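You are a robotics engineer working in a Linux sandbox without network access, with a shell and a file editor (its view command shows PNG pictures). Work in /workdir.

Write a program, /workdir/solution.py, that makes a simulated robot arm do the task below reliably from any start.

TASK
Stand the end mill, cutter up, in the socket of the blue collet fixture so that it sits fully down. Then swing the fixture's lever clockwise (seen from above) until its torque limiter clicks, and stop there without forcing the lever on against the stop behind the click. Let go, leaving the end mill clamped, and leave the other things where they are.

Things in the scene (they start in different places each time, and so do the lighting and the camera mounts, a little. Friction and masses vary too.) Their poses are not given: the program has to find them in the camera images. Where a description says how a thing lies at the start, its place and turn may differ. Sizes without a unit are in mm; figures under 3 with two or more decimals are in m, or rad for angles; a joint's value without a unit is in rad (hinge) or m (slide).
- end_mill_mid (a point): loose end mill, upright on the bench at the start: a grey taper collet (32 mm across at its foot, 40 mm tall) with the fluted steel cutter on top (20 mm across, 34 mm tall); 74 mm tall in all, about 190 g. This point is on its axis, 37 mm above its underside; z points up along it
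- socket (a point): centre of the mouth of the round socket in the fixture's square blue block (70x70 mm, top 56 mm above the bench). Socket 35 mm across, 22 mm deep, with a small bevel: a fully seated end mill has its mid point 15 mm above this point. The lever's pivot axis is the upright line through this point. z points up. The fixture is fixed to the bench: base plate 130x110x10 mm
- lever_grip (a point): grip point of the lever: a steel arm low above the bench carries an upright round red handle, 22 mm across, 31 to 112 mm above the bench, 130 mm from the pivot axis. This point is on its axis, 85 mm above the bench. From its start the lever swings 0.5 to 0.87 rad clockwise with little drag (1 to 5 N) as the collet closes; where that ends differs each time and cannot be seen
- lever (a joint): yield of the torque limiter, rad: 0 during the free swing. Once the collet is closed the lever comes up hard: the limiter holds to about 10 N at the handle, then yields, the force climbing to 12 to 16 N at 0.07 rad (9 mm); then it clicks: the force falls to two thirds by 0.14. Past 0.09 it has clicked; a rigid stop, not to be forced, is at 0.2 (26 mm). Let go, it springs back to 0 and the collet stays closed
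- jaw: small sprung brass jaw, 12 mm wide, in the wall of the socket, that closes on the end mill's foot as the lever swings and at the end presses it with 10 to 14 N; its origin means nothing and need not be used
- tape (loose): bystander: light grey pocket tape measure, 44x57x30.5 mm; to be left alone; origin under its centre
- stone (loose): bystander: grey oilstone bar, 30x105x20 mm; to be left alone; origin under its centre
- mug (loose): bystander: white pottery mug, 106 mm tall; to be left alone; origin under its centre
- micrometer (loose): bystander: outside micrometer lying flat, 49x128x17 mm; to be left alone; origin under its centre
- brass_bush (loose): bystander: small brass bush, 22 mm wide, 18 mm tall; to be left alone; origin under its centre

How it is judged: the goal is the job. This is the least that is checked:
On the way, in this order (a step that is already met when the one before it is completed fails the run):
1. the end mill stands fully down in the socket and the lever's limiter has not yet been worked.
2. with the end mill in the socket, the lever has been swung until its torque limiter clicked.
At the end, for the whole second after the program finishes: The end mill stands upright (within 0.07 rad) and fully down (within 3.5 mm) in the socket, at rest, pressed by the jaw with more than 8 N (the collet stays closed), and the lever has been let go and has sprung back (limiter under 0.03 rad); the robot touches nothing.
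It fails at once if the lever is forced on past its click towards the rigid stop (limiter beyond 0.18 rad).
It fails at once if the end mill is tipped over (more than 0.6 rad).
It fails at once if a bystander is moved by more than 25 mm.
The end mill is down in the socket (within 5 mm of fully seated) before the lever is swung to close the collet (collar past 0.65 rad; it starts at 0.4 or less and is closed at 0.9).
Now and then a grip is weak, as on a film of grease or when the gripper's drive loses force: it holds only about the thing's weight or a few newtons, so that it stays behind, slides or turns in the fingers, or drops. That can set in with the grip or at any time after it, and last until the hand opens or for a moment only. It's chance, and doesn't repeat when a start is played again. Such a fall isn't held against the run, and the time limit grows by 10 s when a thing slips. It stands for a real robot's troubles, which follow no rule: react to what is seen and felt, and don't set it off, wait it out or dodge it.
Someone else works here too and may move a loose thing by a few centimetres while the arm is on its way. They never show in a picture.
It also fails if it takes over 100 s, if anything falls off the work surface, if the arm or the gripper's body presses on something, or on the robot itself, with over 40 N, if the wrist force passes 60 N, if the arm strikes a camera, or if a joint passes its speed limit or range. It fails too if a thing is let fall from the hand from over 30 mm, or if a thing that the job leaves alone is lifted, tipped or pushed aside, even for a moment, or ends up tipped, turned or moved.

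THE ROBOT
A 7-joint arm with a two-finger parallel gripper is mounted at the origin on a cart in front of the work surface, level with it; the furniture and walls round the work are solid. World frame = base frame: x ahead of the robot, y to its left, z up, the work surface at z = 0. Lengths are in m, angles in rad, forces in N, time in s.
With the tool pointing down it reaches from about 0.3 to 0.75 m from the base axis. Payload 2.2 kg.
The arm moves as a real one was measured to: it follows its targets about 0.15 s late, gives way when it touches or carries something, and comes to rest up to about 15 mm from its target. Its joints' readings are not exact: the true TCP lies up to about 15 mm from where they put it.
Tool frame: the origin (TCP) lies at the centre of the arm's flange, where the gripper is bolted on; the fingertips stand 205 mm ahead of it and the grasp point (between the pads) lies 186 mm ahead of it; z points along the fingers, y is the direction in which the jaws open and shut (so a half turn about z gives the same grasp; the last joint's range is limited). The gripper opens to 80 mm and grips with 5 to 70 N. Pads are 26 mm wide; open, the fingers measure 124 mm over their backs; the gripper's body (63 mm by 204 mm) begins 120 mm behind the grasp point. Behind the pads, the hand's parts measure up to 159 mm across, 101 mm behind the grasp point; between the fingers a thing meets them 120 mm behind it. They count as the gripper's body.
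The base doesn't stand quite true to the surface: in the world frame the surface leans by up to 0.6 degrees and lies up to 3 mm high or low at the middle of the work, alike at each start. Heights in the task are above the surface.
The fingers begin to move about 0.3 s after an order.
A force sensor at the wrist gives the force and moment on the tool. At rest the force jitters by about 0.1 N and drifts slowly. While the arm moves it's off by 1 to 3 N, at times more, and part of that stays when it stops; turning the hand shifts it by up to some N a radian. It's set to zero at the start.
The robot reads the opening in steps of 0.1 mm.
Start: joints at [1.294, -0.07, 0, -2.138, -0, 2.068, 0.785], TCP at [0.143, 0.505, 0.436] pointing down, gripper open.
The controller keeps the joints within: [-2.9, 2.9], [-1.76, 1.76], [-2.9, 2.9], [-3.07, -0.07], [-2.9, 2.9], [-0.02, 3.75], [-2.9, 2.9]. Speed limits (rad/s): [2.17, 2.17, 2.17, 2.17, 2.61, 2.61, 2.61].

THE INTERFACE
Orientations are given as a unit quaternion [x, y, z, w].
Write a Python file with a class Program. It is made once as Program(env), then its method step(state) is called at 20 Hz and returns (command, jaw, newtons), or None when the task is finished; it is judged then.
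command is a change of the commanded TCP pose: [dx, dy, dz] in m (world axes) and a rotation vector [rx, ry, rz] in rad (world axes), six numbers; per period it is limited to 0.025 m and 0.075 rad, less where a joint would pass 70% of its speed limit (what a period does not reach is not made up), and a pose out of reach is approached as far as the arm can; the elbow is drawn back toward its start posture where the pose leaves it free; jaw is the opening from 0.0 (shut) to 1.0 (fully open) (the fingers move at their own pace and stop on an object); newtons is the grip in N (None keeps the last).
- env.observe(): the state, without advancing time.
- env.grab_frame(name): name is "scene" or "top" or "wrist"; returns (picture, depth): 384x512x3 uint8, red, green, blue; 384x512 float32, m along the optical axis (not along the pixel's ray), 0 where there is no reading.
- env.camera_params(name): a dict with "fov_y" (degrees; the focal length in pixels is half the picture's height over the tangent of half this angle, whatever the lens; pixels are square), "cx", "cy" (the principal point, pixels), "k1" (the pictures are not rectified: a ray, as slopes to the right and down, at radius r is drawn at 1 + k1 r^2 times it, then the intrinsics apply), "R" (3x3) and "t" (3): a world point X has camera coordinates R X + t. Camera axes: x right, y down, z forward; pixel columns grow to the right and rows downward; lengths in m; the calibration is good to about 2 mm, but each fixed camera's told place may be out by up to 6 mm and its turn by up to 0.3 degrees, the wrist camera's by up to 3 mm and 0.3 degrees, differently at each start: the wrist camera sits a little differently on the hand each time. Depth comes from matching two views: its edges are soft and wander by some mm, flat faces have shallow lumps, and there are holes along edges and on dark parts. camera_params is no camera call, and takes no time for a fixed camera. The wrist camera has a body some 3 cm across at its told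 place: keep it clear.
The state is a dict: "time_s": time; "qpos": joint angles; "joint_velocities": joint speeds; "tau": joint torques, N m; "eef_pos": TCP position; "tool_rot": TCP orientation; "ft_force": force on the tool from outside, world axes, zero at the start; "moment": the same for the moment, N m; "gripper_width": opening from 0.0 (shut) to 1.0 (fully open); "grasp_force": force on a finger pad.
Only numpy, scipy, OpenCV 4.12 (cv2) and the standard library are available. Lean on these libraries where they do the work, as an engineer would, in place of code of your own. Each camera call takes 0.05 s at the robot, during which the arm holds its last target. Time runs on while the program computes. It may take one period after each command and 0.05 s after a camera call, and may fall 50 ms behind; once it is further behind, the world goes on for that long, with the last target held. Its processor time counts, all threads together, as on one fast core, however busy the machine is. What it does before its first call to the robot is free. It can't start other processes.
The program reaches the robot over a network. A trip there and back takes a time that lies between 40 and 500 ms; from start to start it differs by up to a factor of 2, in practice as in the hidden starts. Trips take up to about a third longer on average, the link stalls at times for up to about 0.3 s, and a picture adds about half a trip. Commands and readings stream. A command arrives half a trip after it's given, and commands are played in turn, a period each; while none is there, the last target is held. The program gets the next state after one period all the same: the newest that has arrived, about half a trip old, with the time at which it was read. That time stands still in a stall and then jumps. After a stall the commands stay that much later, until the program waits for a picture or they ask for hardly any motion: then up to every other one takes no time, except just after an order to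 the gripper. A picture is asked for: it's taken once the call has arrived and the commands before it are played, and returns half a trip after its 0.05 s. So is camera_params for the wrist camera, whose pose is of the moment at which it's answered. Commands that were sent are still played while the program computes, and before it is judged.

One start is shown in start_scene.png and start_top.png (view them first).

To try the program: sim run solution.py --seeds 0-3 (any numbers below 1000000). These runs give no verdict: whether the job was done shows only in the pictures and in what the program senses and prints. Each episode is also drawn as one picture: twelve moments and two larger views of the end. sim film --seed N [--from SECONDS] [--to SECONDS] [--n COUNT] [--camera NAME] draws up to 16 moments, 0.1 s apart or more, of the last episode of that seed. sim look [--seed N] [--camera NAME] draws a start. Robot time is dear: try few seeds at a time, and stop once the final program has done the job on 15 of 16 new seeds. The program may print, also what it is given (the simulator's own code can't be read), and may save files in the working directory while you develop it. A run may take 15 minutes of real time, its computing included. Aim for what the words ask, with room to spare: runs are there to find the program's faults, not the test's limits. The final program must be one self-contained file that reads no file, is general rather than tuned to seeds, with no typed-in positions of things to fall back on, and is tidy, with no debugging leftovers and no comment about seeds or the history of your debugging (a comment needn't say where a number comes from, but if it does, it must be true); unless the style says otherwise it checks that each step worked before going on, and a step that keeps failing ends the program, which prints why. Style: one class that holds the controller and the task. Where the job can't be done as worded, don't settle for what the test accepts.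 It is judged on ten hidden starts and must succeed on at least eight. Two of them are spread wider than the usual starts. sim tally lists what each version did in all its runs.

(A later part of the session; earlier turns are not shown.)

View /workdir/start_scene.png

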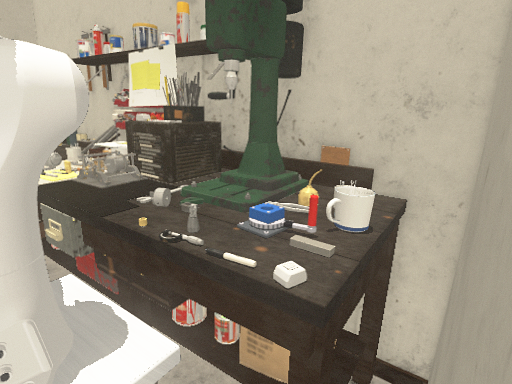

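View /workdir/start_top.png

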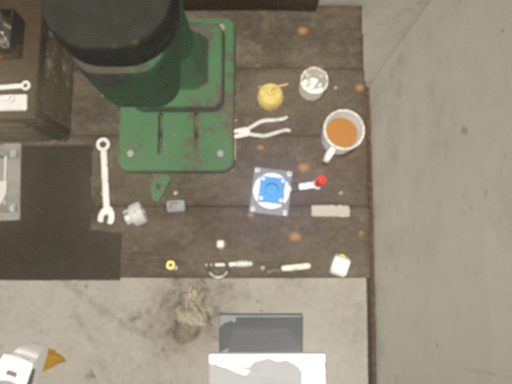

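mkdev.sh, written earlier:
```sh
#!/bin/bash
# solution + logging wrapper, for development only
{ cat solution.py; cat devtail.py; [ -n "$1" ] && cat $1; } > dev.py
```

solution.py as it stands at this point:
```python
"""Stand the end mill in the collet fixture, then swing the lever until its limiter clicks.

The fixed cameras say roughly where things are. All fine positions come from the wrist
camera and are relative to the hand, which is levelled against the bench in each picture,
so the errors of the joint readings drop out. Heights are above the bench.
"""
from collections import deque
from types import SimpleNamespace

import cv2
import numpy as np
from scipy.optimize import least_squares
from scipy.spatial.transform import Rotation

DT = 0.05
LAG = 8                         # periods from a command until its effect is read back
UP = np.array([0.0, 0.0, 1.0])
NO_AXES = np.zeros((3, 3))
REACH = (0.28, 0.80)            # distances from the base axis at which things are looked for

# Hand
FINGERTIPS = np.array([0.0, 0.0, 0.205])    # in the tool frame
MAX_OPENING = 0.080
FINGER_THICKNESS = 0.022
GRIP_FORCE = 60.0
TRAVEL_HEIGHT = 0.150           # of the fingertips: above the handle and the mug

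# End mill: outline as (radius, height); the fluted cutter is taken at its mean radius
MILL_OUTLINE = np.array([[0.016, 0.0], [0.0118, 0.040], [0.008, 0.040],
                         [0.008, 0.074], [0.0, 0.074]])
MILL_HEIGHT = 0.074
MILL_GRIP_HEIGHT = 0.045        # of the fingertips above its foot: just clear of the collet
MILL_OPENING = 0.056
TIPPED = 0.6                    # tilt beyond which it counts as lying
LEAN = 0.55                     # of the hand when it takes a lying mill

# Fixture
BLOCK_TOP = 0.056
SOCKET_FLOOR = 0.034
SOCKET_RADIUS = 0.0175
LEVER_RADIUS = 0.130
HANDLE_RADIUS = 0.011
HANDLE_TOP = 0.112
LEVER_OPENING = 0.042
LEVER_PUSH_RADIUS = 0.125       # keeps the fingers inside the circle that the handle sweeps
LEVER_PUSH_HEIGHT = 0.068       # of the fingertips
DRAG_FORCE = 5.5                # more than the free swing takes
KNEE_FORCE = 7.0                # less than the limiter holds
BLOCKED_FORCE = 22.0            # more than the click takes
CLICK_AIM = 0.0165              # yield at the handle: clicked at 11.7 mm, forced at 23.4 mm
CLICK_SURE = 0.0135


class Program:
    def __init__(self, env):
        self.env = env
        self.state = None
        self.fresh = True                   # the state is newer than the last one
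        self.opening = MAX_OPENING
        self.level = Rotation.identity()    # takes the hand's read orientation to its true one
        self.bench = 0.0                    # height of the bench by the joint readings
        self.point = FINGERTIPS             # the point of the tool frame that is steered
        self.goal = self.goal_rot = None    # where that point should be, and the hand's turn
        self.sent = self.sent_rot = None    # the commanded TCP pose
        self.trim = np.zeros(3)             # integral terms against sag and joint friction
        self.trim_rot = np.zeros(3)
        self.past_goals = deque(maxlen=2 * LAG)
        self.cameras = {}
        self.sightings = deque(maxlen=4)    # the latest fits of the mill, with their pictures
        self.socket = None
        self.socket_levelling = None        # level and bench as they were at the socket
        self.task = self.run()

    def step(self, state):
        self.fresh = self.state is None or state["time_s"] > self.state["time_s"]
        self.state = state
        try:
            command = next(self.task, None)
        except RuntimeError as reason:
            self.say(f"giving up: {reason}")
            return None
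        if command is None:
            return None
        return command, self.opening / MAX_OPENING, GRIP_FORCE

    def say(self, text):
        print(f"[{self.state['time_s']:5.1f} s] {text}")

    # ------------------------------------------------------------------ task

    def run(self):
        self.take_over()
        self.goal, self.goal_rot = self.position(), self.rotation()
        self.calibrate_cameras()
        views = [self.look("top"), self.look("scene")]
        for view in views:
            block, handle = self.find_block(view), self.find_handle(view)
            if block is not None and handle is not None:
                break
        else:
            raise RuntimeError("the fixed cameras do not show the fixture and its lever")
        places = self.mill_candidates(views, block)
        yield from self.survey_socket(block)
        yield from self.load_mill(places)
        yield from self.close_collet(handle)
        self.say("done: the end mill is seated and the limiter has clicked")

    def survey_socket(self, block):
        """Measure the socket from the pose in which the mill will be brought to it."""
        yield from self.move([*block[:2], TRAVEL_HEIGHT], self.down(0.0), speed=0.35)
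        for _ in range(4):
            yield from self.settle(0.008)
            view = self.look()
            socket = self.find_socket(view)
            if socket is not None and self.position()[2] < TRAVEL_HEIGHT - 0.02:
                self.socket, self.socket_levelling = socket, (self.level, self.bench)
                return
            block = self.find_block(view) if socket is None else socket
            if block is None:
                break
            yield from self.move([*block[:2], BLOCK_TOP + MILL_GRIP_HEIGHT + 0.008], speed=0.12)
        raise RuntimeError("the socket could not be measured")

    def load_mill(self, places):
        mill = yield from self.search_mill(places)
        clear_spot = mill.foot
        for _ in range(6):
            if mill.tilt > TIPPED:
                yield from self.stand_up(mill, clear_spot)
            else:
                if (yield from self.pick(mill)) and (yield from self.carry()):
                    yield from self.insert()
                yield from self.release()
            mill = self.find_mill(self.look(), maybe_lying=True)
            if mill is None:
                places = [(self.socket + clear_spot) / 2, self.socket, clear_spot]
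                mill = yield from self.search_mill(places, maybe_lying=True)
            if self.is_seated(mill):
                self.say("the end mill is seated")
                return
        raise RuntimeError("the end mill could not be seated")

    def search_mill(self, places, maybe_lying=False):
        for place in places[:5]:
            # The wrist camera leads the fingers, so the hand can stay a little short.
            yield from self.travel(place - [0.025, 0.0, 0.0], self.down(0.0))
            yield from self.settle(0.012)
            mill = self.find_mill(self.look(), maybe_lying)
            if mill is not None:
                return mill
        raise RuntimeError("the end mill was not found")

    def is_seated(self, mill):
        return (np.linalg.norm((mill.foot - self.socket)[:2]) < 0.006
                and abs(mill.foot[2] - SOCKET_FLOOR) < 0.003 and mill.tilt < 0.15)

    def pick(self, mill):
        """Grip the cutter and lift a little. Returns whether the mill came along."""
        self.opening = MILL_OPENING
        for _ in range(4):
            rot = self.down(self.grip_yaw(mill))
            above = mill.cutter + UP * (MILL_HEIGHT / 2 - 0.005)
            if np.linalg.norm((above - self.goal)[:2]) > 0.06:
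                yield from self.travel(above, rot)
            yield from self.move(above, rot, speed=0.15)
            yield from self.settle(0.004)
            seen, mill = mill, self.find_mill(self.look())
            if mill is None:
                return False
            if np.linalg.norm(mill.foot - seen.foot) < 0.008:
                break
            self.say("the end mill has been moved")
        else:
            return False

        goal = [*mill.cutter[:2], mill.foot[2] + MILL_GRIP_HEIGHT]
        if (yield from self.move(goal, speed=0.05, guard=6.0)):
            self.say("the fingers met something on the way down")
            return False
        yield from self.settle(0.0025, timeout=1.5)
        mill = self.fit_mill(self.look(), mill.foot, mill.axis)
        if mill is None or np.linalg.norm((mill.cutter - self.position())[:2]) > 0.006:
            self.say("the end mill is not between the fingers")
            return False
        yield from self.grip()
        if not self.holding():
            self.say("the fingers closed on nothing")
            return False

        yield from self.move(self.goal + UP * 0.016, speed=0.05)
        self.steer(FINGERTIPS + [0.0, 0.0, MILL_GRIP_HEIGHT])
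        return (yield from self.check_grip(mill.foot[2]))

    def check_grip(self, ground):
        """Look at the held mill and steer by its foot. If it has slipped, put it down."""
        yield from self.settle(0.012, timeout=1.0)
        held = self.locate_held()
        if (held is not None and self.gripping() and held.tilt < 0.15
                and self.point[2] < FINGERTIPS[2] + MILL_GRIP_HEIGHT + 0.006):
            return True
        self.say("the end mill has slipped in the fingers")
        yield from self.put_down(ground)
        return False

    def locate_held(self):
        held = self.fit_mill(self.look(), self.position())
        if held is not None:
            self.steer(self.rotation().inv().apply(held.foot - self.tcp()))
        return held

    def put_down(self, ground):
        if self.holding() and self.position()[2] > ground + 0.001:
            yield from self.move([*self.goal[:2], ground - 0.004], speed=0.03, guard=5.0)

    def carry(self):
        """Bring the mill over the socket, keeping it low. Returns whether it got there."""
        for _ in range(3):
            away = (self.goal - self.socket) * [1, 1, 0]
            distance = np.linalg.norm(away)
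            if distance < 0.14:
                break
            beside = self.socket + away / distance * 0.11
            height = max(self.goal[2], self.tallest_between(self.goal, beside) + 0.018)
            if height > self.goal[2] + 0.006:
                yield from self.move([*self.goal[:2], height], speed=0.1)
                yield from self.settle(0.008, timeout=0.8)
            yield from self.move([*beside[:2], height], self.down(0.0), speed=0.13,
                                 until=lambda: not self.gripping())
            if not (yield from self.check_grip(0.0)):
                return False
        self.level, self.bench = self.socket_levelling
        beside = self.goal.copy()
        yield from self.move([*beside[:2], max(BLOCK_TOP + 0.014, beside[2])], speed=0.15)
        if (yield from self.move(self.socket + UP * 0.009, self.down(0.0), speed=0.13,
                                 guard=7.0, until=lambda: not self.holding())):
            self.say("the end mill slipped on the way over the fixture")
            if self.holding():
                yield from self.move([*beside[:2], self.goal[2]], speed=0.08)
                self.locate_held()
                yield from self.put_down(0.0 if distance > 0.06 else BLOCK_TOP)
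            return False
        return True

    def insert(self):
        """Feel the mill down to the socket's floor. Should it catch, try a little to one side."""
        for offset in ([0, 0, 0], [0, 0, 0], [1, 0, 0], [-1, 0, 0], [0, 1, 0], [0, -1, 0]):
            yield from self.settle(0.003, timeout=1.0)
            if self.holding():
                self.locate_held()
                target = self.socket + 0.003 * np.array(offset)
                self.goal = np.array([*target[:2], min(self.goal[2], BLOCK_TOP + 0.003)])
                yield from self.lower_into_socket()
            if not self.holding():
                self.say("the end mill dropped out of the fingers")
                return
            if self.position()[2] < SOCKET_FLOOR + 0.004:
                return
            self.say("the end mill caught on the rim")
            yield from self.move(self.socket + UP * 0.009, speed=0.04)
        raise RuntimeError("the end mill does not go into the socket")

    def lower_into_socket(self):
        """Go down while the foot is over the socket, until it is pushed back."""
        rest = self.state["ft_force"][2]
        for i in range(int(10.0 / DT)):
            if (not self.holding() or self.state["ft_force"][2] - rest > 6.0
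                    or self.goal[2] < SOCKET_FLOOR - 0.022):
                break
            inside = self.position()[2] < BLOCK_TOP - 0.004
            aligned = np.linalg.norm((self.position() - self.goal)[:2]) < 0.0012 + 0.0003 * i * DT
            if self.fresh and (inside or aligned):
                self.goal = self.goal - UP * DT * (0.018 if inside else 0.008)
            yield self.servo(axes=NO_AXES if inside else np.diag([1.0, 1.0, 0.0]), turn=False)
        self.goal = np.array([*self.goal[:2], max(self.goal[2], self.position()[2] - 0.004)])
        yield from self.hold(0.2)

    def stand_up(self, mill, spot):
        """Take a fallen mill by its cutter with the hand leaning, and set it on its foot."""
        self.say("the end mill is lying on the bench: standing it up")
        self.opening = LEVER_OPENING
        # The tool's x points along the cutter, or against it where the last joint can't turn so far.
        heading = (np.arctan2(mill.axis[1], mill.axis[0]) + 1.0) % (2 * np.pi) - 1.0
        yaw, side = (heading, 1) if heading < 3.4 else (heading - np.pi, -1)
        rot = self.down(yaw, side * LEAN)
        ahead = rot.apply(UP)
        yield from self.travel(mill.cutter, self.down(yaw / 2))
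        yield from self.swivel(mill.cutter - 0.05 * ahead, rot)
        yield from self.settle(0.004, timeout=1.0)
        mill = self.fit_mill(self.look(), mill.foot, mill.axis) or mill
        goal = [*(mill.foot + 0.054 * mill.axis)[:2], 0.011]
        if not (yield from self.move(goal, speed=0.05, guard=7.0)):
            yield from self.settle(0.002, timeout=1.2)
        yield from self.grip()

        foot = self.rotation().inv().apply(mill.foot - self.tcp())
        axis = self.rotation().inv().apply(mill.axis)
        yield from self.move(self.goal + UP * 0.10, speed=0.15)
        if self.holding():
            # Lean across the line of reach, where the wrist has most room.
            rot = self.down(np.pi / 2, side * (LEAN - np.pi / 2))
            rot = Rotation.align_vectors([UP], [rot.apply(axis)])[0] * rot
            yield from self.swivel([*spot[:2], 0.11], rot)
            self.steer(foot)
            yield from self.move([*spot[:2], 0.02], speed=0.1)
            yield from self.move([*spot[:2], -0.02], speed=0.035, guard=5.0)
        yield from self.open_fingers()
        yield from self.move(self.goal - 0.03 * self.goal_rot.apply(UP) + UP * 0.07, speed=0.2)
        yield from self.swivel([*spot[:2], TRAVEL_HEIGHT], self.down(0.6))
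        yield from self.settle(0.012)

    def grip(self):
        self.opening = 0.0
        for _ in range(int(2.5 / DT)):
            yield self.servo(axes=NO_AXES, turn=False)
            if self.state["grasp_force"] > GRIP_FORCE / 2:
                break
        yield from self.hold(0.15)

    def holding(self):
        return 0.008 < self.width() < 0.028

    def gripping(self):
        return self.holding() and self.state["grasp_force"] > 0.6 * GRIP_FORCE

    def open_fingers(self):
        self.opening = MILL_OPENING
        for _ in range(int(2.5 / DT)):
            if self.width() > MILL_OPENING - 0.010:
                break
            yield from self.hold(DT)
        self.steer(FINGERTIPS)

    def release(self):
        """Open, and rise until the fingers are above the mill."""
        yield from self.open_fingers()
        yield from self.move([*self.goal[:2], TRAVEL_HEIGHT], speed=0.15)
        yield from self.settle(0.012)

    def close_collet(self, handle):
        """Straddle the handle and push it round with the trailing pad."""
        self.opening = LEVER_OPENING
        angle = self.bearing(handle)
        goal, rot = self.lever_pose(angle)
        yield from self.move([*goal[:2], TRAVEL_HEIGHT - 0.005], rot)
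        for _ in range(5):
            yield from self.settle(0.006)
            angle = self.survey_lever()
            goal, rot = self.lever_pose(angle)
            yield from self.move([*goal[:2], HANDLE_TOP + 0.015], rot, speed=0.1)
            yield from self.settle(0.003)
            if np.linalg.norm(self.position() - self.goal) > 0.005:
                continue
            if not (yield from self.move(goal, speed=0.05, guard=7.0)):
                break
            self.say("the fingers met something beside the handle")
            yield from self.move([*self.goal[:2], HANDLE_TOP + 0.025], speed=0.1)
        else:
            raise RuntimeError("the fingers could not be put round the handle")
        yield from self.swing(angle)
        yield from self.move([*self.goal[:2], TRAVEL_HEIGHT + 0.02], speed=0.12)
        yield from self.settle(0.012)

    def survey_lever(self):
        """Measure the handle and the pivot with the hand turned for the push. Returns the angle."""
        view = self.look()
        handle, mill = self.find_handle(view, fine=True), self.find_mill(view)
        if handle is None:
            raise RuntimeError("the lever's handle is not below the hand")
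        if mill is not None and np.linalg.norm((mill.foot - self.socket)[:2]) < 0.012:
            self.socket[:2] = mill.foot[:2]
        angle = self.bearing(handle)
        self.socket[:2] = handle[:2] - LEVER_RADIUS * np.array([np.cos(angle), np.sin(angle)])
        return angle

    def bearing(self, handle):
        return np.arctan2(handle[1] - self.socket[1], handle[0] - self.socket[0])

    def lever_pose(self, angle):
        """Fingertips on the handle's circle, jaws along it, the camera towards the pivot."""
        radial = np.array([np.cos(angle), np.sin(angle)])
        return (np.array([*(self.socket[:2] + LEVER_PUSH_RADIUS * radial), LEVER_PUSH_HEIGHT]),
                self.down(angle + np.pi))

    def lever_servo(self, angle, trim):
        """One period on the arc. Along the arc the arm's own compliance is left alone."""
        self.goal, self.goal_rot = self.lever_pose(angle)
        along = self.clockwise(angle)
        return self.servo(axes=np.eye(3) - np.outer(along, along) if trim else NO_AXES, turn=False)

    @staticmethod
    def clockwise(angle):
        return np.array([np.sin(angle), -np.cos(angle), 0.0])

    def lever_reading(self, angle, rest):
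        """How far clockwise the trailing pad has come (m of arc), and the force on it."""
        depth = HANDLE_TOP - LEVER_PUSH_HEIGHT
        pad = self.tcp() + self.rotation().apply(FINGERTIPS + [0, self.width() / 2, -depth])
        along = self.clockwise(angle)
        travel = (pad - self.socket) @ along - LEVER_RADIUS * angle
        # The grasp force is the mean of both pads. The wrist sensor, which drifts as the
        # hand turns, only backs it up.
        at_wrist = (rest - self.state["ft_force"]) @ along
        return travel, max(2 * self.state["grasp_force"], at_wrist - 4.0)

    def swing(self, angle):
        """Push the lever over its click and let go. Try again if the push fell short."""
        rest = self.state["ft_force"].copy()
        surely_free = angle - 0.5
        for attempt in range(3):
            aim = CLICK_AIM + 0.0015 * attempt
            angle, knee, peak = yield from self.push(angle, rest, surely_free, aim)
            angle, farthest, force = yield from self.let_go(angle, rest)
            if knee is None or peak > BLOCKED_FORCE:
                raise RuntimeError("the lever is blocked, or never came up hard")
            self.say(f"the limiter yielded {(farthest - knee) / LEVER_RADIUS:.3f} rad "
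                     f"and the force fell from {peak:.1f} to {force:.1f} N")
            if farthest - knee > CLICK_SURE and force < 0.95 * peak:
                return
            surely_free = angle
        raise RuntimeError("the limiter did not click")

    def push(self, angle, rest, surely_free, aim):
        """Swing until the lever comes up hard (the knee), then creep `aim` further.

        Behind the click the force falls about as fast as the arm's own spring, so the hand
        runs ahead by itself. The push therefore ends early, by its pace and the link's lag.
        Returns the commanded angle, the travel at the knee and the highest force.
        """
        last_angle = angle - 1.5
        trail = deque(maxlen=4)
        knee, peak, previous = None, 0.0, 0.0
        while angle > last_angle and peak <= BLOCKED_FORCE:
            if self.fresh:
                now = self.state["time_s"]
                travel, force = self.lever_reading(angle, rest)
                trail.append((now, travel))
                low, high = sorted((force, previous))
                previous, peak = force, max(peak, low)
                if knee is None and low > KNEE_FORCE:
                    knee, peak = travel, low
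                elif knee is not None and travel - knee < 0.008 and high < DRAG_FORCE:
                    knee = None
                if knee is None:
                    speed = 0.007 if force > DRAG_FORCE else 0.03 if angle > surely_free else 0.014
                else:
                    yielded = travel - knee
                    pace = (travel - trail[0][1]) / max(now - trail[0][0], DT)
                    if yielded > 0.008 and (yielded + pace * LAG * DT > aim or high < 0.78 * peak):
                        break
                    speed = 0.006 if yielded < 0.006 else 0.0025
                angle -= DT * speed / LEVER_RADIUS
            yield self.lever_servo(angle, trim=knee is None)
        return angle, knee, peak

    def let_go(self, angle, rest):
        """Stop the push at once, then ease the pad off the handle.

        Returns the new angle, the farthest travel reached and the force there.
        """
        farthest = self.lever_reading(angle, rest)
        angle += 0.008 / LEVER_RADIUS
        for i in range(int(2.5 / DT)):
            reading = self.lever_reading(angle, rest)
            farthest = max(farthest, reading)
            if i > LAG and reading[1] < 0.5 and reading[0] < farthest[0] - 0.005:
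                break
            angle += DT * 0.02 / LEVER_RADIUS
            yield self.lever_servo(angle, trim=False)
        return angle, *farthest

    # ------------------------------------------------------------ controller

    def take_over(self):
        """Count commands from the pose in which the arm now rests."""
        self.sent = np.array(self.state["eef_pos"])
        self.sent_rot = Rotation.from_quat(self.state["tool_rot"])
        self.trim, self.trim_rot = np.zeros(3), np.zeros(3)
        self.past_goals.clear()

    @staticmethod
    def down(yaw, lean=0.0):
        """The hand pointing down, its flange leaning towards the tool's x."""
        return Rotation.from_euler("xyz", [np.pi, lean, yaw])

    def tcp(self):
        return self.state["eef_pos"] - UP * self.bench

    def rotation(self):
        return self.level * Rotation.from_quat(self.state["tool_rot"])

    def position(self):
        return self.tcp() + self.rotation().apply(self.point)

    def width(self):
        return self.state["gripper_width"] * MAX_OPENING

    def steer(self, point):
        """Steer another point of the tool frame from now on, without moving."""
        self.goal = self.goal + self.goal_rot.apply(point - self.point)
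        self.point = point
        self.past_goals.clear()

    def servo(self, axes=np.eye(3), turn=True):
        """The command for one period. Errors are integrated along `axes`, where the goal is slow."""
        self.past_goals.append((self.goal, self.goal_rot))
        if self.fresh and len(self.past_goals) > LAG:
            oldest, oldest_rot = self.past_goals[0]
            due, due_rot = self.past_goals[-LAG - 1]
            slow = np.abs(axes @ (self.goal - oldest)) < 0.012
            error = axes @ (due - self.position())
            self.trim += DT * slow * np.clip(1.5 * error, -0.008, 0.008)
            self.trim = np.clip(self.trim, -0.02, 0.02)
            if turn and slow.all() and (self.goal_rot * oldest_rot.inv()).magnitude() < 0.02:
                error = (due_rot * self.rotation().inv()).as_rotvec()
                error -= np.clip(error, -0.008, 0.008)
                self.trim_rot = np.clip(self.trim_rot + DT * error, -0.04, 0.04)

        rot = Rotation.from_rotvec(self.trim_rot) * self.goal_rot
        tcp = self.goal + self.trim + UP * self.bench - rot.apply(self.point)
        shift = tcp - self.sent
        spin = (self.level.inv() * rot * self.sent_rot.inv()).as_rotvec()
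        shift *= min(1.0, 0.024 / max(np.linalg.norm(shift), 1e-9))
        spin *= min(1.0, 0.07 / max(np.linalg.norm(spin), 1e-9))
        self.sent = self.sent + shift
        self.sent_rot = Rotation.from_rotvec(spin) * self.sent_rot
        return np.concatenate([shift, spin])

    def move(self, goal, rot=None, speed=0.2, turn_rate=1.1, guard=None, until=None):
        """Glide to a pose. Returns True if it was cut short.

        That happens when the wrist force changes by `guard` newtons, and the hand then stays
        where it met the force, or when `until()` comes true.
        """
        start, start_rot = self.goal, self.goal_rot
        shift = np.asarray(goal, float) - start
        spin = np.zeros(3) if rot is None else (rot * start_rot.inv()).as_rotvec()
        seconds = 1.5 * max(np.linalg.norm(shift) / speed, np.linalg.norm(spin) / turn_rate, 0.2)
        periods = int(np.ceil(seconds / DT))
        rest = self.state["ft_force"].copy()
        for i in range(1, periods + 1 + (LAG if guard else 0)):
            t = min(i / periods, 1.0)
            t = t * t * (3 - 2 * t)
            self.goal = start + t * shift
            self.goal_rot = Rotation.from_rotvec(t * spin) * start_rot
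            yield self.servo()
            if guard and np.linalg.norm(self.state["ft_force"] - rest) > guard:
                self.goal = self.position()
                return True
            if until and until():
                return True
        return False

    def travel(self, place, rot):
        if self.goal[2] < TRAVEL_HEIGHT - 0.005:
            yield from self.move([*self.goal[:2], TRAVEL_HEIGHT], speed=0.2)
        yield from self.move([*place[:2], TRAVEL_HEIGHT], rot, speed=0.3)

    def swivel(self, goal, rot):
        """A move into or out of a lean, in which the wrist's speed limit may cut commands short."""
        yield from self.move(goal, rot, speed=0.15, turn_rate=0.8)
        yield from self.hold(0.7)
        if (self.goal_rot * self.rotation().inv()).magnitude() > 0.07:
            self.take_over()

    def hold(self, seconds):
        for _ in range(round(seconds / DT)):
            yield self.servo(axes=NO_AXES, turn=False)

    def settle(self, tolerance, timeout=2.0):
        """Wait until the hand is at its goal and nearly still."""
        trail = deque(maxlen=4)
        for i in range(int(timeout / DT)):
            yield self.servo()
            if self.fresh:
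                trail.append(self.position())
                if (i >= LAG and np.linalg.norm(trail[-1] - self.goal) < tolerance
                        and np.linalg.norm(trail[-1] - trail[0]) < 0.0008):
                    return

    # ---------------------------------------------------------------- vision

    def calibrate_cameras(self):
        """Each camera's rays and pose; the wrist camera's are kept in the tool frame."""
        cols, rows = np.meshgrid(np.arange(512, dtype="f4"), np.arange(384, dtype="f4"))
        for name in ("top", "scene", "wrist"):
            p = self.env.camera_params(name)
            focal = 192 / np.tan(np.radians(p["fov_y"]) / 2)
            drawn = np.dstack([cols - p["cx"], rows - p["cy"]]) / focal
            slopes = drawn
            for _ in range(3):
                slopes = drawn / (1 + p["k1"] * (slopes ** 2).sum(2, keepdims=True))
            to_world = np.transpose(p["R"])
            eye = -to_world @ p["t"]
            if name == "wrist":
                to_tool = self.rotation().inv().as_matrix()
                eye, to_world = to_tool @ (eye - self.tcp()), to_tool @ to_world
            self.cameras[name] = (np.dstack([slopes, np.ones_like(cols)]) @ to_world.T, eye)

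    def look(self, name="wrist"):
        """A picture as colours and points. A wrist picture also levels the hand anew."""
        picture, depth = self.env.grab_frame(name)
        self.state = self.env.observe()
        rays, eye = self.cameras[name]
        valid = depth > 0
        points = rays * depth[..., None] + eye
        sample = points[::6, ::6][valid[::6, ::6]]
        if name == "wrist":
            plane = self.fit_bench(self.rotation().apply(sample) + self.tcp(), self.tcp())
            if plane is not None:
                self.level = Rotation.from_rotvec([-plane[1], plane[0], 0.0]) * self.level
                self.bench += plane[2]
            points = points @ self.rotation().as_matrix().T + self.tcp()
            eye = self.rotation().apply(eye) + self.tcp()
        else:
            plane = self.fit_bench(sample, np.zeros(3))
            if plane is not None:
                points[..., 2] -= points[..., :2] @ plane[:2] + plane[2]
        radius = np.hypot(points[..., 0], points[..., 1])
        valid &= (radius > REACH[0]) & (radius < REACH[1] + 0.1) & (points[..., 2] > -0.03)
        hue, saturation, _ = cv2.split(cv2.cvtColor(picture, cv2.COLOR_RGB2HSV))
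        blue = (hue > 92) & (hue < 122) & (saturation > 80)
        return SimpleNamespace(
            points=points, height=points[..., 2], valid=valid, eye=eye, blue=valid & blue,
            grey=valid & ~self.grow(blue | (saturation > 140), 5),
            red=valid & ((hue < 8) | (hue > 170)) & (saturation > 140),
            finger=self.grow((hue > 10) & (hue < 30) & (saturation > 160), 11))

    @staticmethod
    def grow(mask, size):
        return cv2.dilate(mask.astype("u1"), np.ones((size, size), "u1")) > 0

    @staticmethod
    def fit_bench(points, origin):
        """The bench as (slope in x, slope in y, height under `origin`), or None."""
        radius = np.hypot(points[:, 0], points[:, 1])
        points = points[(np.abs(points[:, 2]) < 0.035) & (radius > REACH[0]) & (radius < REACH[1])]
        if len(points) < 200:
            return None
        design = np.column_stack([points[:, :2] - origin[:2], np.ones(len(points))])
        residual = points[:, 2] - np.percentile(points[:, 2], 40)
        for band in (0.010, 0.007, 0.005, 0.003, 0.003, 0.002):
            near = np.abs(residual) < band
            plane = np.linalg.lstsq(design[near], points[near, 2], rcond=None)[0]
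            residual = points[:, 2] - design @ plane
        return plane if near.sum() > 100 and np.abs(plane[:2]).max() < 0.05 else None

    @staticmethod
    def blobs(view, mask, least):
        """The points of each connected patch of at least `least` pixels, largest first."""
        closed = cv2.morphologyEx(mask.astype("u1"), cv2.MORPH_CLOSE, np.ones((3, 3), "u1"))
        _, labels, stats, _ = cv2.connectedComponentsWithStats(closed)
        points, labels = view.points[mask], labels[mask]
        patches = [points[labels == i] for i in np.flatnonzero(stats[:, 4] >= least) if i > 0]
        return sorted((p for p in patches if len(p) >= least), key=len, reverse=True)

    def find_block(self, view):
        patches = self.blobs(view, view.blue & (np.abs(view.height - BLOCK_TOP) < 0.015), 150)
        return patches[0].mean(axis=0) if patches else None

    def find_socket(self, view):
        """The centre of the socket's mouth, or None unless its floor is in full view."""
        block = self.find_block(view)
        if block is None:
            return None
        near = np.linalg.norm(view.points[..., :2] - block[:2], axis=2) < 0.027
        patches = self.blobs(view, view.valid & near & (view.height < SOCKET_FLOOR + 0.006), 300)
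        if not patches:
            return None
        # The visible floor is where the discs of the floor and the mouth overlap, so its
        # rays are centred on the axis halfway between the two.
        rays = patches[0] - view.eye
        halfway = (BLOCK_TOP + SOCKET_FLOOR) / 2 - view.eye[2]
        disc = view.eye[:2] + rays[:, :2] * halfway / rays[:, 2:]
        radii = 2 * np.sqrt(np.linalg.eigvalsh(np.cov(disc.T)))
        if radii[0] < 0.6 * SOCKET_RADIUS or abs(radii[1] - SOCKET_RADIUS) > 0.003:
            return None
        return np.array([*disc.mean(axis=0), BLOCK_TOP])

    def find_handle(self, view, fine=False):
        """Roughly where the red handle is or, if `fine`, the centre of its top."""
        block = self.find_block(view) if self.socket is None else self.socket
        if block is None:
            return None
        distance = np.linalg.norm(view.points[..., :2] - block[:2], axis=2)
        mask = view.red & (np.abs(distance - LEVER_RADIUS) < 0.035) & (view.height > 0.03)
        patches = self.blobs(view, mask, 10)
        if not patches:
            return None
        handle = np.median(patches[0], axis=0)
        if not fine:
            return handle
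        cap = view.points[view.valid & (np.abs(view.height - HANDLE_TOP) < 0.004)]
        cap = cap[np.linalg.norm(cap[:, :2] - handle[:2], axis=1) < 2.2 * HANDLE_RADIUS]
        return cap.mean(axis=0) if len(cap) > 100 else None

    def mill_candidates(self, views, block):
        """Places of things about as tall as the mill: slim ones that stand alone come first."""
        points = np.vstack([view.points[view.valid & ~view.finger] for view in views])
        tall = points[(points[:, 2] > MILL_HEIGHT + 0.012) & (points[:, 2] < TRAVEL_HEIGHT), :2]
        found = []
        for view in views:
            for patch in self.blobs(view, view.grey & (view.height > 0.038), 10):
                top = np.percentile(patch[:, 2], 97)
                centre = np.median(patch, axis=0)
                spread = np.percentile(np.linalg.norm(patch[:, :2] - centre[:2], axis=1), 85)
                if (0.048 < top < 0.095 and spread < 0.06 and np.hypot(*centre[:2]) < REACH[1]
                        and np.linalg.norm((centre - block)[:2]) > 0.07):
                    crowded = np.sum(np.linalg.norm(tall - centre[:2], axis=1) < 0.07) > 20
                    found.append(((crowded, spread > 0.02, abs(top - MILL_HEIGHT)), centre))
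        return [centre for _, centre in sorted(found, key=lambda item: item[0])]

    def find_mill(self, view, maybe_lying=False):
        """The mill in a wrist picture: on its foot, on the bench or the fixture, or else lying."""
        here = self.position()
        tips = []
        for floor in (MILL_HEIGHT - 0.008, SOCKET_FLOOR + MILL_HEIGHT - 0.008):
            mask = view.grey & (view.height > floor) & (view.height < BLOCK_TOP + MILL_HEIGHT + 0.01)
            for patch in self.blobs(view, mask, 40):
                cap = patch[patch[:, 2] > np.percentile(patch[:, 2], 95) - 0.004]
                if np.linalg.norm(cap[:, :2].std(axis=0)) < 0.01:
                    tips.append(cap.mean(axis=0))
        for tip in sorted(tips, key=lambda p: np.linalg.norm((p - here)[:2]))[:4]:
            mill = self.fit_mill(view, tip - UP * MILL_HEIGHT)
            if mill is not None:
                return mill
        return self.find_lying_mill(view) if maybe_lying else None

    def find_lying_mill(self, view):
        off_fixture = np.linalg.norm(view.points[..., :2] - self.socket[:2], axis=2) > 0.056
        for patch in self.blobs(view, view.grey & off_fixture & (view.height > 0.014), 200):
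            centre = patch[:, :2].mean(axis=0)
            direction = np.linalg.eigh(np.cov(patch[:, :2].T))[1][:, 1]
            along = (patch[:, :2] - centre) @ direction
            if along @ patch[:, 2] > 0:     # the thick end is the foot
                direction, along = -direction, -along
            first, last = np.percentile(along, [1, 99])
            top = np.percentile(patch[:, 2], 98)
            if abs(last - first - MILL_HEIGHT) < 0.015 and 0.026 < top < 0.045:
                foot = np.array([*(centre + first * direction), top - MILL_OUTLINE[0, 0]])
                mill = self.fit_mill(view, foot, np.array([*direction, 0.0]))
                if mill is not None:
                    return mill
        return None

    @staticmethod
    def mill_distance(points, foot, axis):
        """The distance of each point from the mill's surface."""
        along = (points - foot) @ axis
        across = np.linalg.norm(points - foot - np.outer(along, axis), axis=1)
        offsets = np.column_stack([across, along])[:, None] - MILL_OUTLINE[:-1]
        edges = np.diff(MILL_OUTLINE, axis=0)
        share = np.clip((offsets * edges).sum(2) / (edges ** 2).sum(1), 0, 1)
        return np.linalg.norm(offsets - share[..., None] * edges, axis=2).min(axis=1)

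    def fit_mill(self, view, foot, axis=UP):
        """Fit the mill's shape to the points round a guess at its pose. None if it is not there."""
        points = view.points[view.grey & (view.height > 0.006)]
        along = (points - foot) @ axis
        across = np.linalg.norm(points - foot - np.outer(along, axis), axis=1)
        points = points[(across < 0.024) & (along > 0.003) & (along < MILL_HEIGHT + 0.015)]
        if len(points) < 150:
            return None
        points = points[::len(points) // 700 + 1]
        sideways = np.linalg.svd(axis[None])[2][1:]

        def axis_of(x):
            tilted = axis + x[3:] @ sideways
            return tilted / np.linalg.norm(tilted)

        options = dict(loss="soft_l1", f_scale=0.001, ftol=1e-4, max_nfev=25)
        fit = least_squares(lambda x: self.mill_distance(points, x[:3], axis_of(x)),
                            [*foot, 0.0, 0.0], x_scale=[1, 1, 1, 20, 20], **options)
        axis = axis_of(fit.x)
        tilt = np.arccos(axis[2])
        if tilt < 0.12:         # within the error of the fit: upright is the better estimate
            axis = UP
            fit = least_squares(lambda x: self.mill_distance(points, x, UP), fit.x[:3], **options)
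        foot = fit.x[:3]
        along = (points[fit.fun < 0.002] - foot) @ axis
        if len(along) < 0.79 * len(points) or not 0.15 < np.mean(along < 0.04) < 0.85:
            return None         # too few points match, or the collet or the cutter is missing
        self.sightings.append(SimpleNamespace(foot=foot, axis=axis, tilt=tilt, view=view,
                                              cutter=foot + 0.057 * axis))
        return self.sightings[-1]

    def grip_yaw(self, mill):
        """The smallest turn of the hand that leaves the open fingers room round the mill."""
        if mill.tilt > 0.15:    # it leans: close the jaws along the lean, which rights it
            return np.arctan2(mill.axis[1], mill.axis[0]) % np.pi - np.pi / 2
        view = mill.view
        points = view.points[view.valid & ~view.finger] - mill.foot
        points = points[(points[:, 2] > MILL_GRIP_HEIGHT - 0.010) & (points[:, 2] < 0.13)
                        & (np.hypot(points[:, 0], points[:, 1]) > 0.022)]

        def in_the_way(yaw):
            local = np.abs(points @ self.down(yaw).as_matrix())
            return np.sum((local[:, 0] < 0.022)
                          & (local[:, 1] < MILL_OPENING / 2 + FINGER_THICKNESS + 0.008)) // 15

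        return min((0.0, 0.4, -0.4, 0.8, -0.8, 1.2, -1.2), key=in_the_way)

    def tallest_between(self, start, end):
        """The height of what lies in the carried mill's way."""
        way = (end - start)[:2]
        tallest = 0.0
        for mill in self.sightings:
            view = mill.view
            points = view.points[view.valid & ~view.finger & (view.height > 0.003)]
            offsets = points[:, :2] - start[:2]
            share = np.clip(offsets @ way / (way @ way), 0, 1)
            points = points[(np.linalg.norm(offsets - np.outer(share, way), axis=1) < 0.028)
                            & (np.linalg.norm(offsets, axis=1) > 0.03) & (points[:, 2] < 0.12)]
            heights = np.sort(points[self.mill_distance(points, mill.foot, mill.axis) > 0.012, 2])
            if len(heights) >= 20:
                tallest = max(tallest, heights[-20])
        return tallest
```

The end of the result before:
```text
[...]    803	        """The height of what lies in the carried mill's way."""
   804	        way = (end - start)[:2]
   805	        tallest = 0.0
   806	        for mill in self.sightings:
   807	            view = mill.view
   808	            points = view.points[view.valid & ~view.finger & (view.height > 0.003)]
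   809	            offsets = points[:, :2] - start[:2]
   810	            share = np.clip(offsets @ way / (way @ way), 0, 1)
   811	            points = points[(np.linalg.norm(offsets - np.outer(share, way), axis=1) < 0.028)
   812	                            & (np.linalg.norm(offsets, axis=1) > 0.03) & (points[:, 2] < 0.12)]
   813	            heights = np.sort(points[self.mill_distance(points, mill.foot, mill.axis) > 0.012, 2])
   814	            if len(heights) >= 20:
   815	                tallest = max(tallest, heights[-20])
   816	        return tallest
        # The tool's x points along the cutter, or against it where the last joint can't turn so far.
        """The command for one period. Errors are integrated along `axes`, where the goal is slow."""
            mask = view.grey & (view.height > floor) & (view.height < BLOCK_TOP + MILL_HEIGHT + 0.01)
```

```bash
cd /workdir; python3 - <<'E'
s=open('solution.py').read()
def rep(a,b):
    global s
    assert a in s,a
    s=s.replace(a,b)
rep("# The tool's x points along the cutter, or against it where the last joint can't turn so far.","# The tool's x points along the cutter, or against it if the last joint can't turn so far.")
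rep("Errors are integrated along `axes`, where the goal is slow.","Errors are integrated along `axes` if the goal is slow.")
rep("""            mask = view.grey & (view.height > floor) & (view.height < BLOCK_TOP + MILL_HEIGHT + 0.01)
""","""            mask = view.grey & (view.height > floor) & (view.height < TRAVEL_HEIGHT - 0.01)
""")
rep("1.2, -1.2), key","1.2, -1.2, 1.55), key")
rep("CLICK_SURE = 0.0135\n","CLICK_SURE = 0.0135             # least yield that is accepted as a click\n")
rep("LEVER_PUSH_RADIUS = 0.125       # keeps the fingers inside the circle that the handle sweeps","LEVER_PUSH_RADIUS = 0.125       # keeps the fingers close to the circle that the handle sweeps")
rep("        self.opening = LEVER_OPENING\n        # The tool","        self.opening = NARROW_OPENING\n        # The tool")
s=s.replace("LEVER_OPENING = 0.042\n","").replace("LEVER_OPENING","NARROW_OPENING").replace("MAX_OPENING = 0.080\n","MAX_OPENING = 0.080\nNARROW_OPENING = 0.042          # round the handle, or the cutter of a lying mill\n")
rep('self.say("the end mill is seated")','self.say(f"the end mill is seated, {(BLOCK_TOP - mill.foot[2]) * 1000:.1f} mm deep")')
open('solution.py','w').write(s)
E
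awk 'length>100' solution.py; sed -n 277,470p solution.py
./mkdev.sh inj.py; cp dev.py devA.py; sed -i 's/<0.085/<0.075/' inj.py;  sed 's/<0.075/<0.012/' inj.py > inj2.py; ./mkdev.sh inj2.py; cp dev.py devB.py
sim run devA.py --seeds 20 | grep -v "  fit"; sim run devB.py --seeds 21-22
```

```text
    def stand_up(self, mill, spot):
        """Take a fallen mill by its cutter with the hand leaning, and set it on its foot."""
        self.say("the end mill is lying on the bench: standing it up")
        self.opening = NARROW_OPENING
        # The tool's x points along the cutter, or against it if the last joint can't turn so far.
        heading = (np.arctan2(mill.axis[1], mill.axis[0]) + 1.0) % (2 * np.pi) - 1.0
        yaw, side = (heading, 1) if heading < 3.4 else (heading - np.pi, -1)
        rot = self.down(yaw, side * LEAN)
        ahead = rot.apply(UP)
        yield from self.travel(mill.cutter, self.down(yaw / 2))
        yield from self.swivel(mill.cutter - 0.05 * ahead, rot)
        yield from self.settle(0.004, timeout=1.0)
        mill = self.fit_mill(self.look(), mill.foot, mill.axis) or mill
        goal = [*(mill.foot + 0.054 * mill.axis)[:2], 0.011]
        if not (yield from self.move(goal, speed=0.05, guard=7.0)):
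            yield from self.settle(0.002, timeout=1.2)
        yield from self.grip()

        foot = self.rotation().inv().apply(mill.foot - self.tcp())
        axis = self.rotation().inv().apply(mill.axis)
        yield from self.move(self.goal + UP * 0.10, speed=0.15)
        if self.holding():
            # Lean across the line of reach, where the wrist has most room.
            rot = self.down(np.pi / 2, side * (LEAN - np.pi / 2))
            rot = Rotation.align_vectors([UP], [rot.apply(axis)])[0] * rot
            yield from self.swivel([*spot[:2], 0.11], rot)
            self.steer(foot)
            yield from self.move([*spot[:2], 0.02], speed=0.1)
            yield from self.move([*spot[:2], -0.02], speed=0.035, guard=5.0)
        yield from self.open_fingers()
        yield from self.move(self.goal - 0.03 * self.goal_rot.apply(UP) + UP * 0.07, speed=0.2)
        yield from self.swivel([*spot[:2], TRAVEL_HEIGHT], self.down(0.6))
        yield from self.settle(0.012)

    def grip(self):
        self.opening = 0.0
        for _ in range(int(2.5 / DT)):
            yield self.servo(axes=NO_AXES, turn=False)
            if self.state["grasp_force"] > GRIP_FORCE / 2:
                break
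        yield from self.hold(0.15)

    def holding(self):
        return 0.008 < self.width() < 0.028

    def gripping(self):
        return self.holding() and self.state["grasp_force"] > 0.6 * GRIP_FORCE

    def open_fingers(self):
        self.opening = MILL_OPENING
        for _ in range(int(2.5 / DT)):
            if self.width() > MILL_OPENING - 0.010:
                break
            yield from self.hold(DT)
        self.steer(FINGERTIPS)

    def release(self):
        """Open, and rise until the fingers are above the mill."""
        yield from self.open_fingers()
        yield from self.move([*self.goal[:2], TRAVEL_HEIGHT], speed=0.15)
        yield from self.settle(0.012)

    def close_collet(self, handle):
        """Straddle the handle and push it round with the trailing pad."""
        self.opening = NARROW_OPENING
        angle = self.bearing(handle)
        goal, rot = self.lever_pose(angle)
        yield from self.move([*goal[:2], TRAVEL_HEIGHT - 0.005], rot)
        for _ in range(5):
            yield from self.settle(0.006)
            angle = self.survey_lever()
            goal, rot = self.lever_pose(angle)
            yield from self.move([*goal[:2], HANDLE_TOP + 0.015], rot, speed=0.1)
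            yield from self.settle(0.003)
            if np.linalg.norm(self.position() - self.goal) > 0.005:
                continue
            if not (yield from self.move(goal, speed=0.05, guard=7.0)):
                break
            self.say("the fingers met something beside the handle")
            yield from self.move([*self.goal[:2], HANDLE_TOP + 0.025], speed=0.1)
        else:
            raise RuntimeError("the fingers could not be put round the handle")
        yield from self.swing(angle)
        yield from self.move([*self.goal[:2], TRAVEL_HEIGHT + 0.02], speed=0.12)
        yield from self.settle(0.012)

    def survey_lever(self):
        """Measure the handle and the pivot with the hand turned for the push. Returns the angle."""
        view = self.look()
        handle, mill = self.find_handle(view, fine=True), self.find_mill(view)
        if handle is None:
            raise RuntimeError("the lever's handle is not below the hand")
        if mill is not None and np.linalg.norm((mill.foot - self.socket)[:2]) < 0.012:
            self.socket[:2] = mill.foot[:2]
        angle = self.bearing(handle)
        self.socket[:2] = handle[:2] - LEVER_RADIUS * np.array([np.cos(angle), np.sin(angle)])
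        return angle

    def bearing(self, handle):
        return np.arctan2(handle[1] - self.socket[1], handle[0] - self.socket[0])

    def lever_pose(self, angle):
        """Fingertips on the handle's circle, jaws along it, the camera towards the pivot."""
        radial = np.array([np.cos(angle), np.sin(angle)])
        return (np.array([*(self.socket[:2] + LEVER_PUSH_RADIUS * radial), LEVER_PUSH_HEIGHT]),
                self.down(angle + np.pi))

    def lever_servo(self, angle, trim):
        """One period on the arc. Along the arc the arm's own compliance is left alone."""
        self.goal, self.goal_rot = self.lever_pose(angle)
        along = self.clockwise(angle)
        return self.servo(axes=np.eye(3) - np.outer(along, along) if trim else NO_AXES, turn=False)

    @staticmethod
    def clockwise(angle):
        return np.array([np.sin(angle), -np.cos(angle), 0.0])

    def lever_reading(self, angle, rest):
        """How far clockwise the trailing pad has come (m of arc), and the force on it."""
        depth = HANDLE_TOP - LEVER_PUSH_HEIGHT
        pad = self.tcp() + self.rotation().apply(FINGERTIPS + [0, self.width() / 2, -depth])
        along = self.clockwise(angle)
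        travel = (pad - self.socket) @ along - LEVER_RADIUS * angle
        # The grasp force is the mean of both pads. The wrist sensor, which drifts as the
        # hand turns, only backs it up.
        at_wrist = (rest - self.state["ft_force"]) @ along
        return travel, max(2 * self.state["grasp_force"], at_wrist - 4.0)

    def swing(self, angle):
        """Push the lever over its click and let go. Try again if the push fell short."""
        rest = self.state["ft_force"].copy()
        surely_free = angle - 0.5
        for attempt in range(3):
            aim = CLICK_AIM + 0.0015 * attempt
            angle, knee, peak = yield from self.push(angle, rest, surely_free, aim)
            angle, farthest, force = yield from self.let_go(angle, rest)
            if knee is None or peak > BLOCKED_FORCE:
                raise RuntimeError("the lever is blocked, or never came up hard")
            self.say(f"the limiter yielded {(farthest - knee) / LEVER_RADIUS:.3f} rad "
                     f"and the force fell from {peak:.1f} to {force:.1f} N")
            if farthest - knee > CLICK_SURE and force < 0.95 * peak:
                return
            surely_free = angle
        raise RuntimeError("the limiter did not click")

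    def push(self, angle, rest, surely_free, aim):
        """Swing until the lever comes up hard (the knee), then creep `aim` further.

        Behind the click the force falls about as fast as the arm's own spring, so the hand
        runs ahead by itself. The push therefore ends early, by its pace and the link's lag.
        Returns the commanded angle, the travel at the knee and the highest force.
        """
        last_angle = angle - 1.5
        trail = deque(maxlen=4)
        knee, peak, previous = None, 0.0, 0.0
        while angle > last_angle and peak <= BLOCKED_FORCE:
            if self.fresh:
                now = self.state["time_s"]
                travel, force = self.lever_reading(angle, rest)
                trail.append((now, travel))
                low, high = sorted((force, previous))
                previous, peak = force, max(peak, low)
                if knee is None and low > KNEE_FORCE:
                    knee, peak = travel, low
                elif knee is not None and travel - knee < 0.008 and high < DRAG_FORCE:
                    knee = None
                if knee is None:
                    speed = 0.007 if force > DRAG_FORCE else 0.03 if angle > surely_free else 0.014
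                else:
                    yielded = travel - knee
                    pace = (travel - trail[0][1]) / max(now - trail[0][0], DT)
                    if yielded > 0.008 and (yielded + pace * LAG * DT > aim or high < 0.78 * peak):
                        break
                    speed = 0.006 if yielded < 0.006 else 0.0025
                angle -= DT * speed / LEVER_RADIUS
            yield self.lever_servo(angle, trim=knee is None)
        return angle, knee, peak

    def let_go(self, angle, rest):
        """Stop the push at once, then ease the pad off the handle.

        Returns the new angle, the farthest travel reached and the force there.
        """
        farthest = self.lever_reading(angle, rest)
        angle += 0.008 / LEVER_RADIUS
        for i in range(int(2.5 / DT)):
            reading = self.lever_reading(angle, rest)
            farthest = max(farthest, reading)
            if i > LAG and reading[1] < 0.5 and reading[0] < farthest[0] - 0.005:
                break
            angle += DT * 0.02 / LEVER_RADIUS
            yield self.lever_servo(angle, trim=False)
        return angle, *farthest

seed 20: ran (51.87 s, 0.06 s of it while the program computed)
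  peaks (forces smoothed over 0.04 s; joint_speed as a share of its limit): {'wrist_N': 15.96, 'joint_speed': 0.43}; upsets: ['end_mill was moved 26 mm at 2.8 s']
  printed:
    TAG 2050
    [  0.7 s]   handle [ 669.3 -187.9   81.4] 
    [  5.7 s]   socket [615.9 -69.6  56. ]
    [  7.4 s]   socket [616.  -68.5  56. ]
    [ 19.4 s] INJECT
    [ 27.4 s] the end mill is seated, 23.2 mm deep
    [ 31.3 s]   handle [ 673.4 -182.1  111.1] 0.1273
    [ 48.5 s] the limiter yielded 0.123 rad and the force fell from 11.9 to 9.2 N
    [ 50.3 s] done: the end mill is seated and the limiter has clicked
seed 20 drawn, picture: /workdir/pics/film_27_20.png
1 run
seed 21: ran (31.07 s, 0.33 s of it while the program computed)
  peaks (forces smoothed over 0.04 s; joint_speed as a share of its limit): {'wrist_N': 3.42, 'joint_speed': 0.24}
  printed:
    TAG 2071
    [  0.6 s]   handle [ 614.4 -143.4   88. ] 
    [  5.4 s]   socket [614.9 -22.3  56. ]
    [  7.1 s]   socket [615.4 -21.5  56. ]
    [  9.5 s]   fit [576.  162.7  -0.8] tilt 0.04 rel [  22.3   -1.2 -152.4]
    [ 12.2 s]   fit [576.2 163.   -0.6] tilt 0.03 rel [  1.6   0.8 -89.8]
    [ 14.7 s]   fit [576.  162.9  -0.5] tilt 0.02 rel [ -1.5  -0.5 -43.6]
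    [ 17.1 s]   fit [579.9 164.9   9.6] tilt 0.04 rel [-1.7 -0.2  1.7]
    [ 18.9 s]   fit [594.9  84.1  17.5] tilt 0.05 rel [-0.4  1.   0. ]
    [ 20.4 s] INJECT
    [ 22.1 s] the end mill dropped out of the fingers
    [ 24.6 s]   fit None
    [ 24.6 s]   fit None
    [ 24.6 s]   fit None
    [ 26.2 s]   fit None
    [ 27.6 s]   fit None
    [ 27.6 s]   fit None
    [ 29.6 s]   fit None
    [ 29.6 s] giving up: the end mill was not found
seed 22: ran (48.98 s, 0.06 s of it while the program computed)
  peaks (forces smoothed over 0.04 s; joint_speed as a share of its limit): {'wrist_N': 14.39, 'joint_speed': 0.43}
  printed:
    TAG 2070
    [  0.8 s]   handle [661.2 -44.3  95.8] 
    [  4.5 s]   socket [556.4  38.3  56. ]
    [  7.1 s]   socket [556.   37.7  56. ]
    [  9.4 s]   fit [450.1 161.   -0.5] tilt 0.01 rel [  31.5    8.  -153.9]
    [ 11.2 s]   fit [449.8 161.4  -0.4] tilt 0.03 rel [  0.7   0.5 -91.5]
    [ 13.7 s]   fit [449.9 161.5  -0.3] tilt 0.03 rel [ -0.3   0.3 -45.8]
    [ 16.2 s]   fit [455.6 163.1   7. ] tilt 0.04 rel [-0.2 -0.7 -0.3]
    [ 17.7 s]   fit [486.3 121.4  18.9] tilt 0.07 rel [-0.7  0.2  0. ]
    [ 19.3 s] INJECT
    [ 21.0 s] the end mill dropped out of the fingers
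    [ 23.9 s]   fit [557.2  39.5  33.6] tilt 0.02 rel [  -1.1    0.6 -113.7]
    [ 23.9 s] the end mill is seated, 22.4 mm deep
    [ 28.1 s]   handle [658.7 -42.3 111.5] 0.1303
    [ 28.1 s]   fit [560.3  38.9  33.6] tilt 0.01 rel [ -91.9   75.9 -110.5]
    [ 45.2 s] the limiter yielded 0.126 rad and the force fell from 12.6 to 9.4 N
    [ 47.3 s] done: the end mill is seated and the limiter has clicked
seed 21 drawn, picture: /workdir/pics/film_29_21.png
seed 22 drawn, picture: /workdir/pics/film_29_22.png
2 run
```

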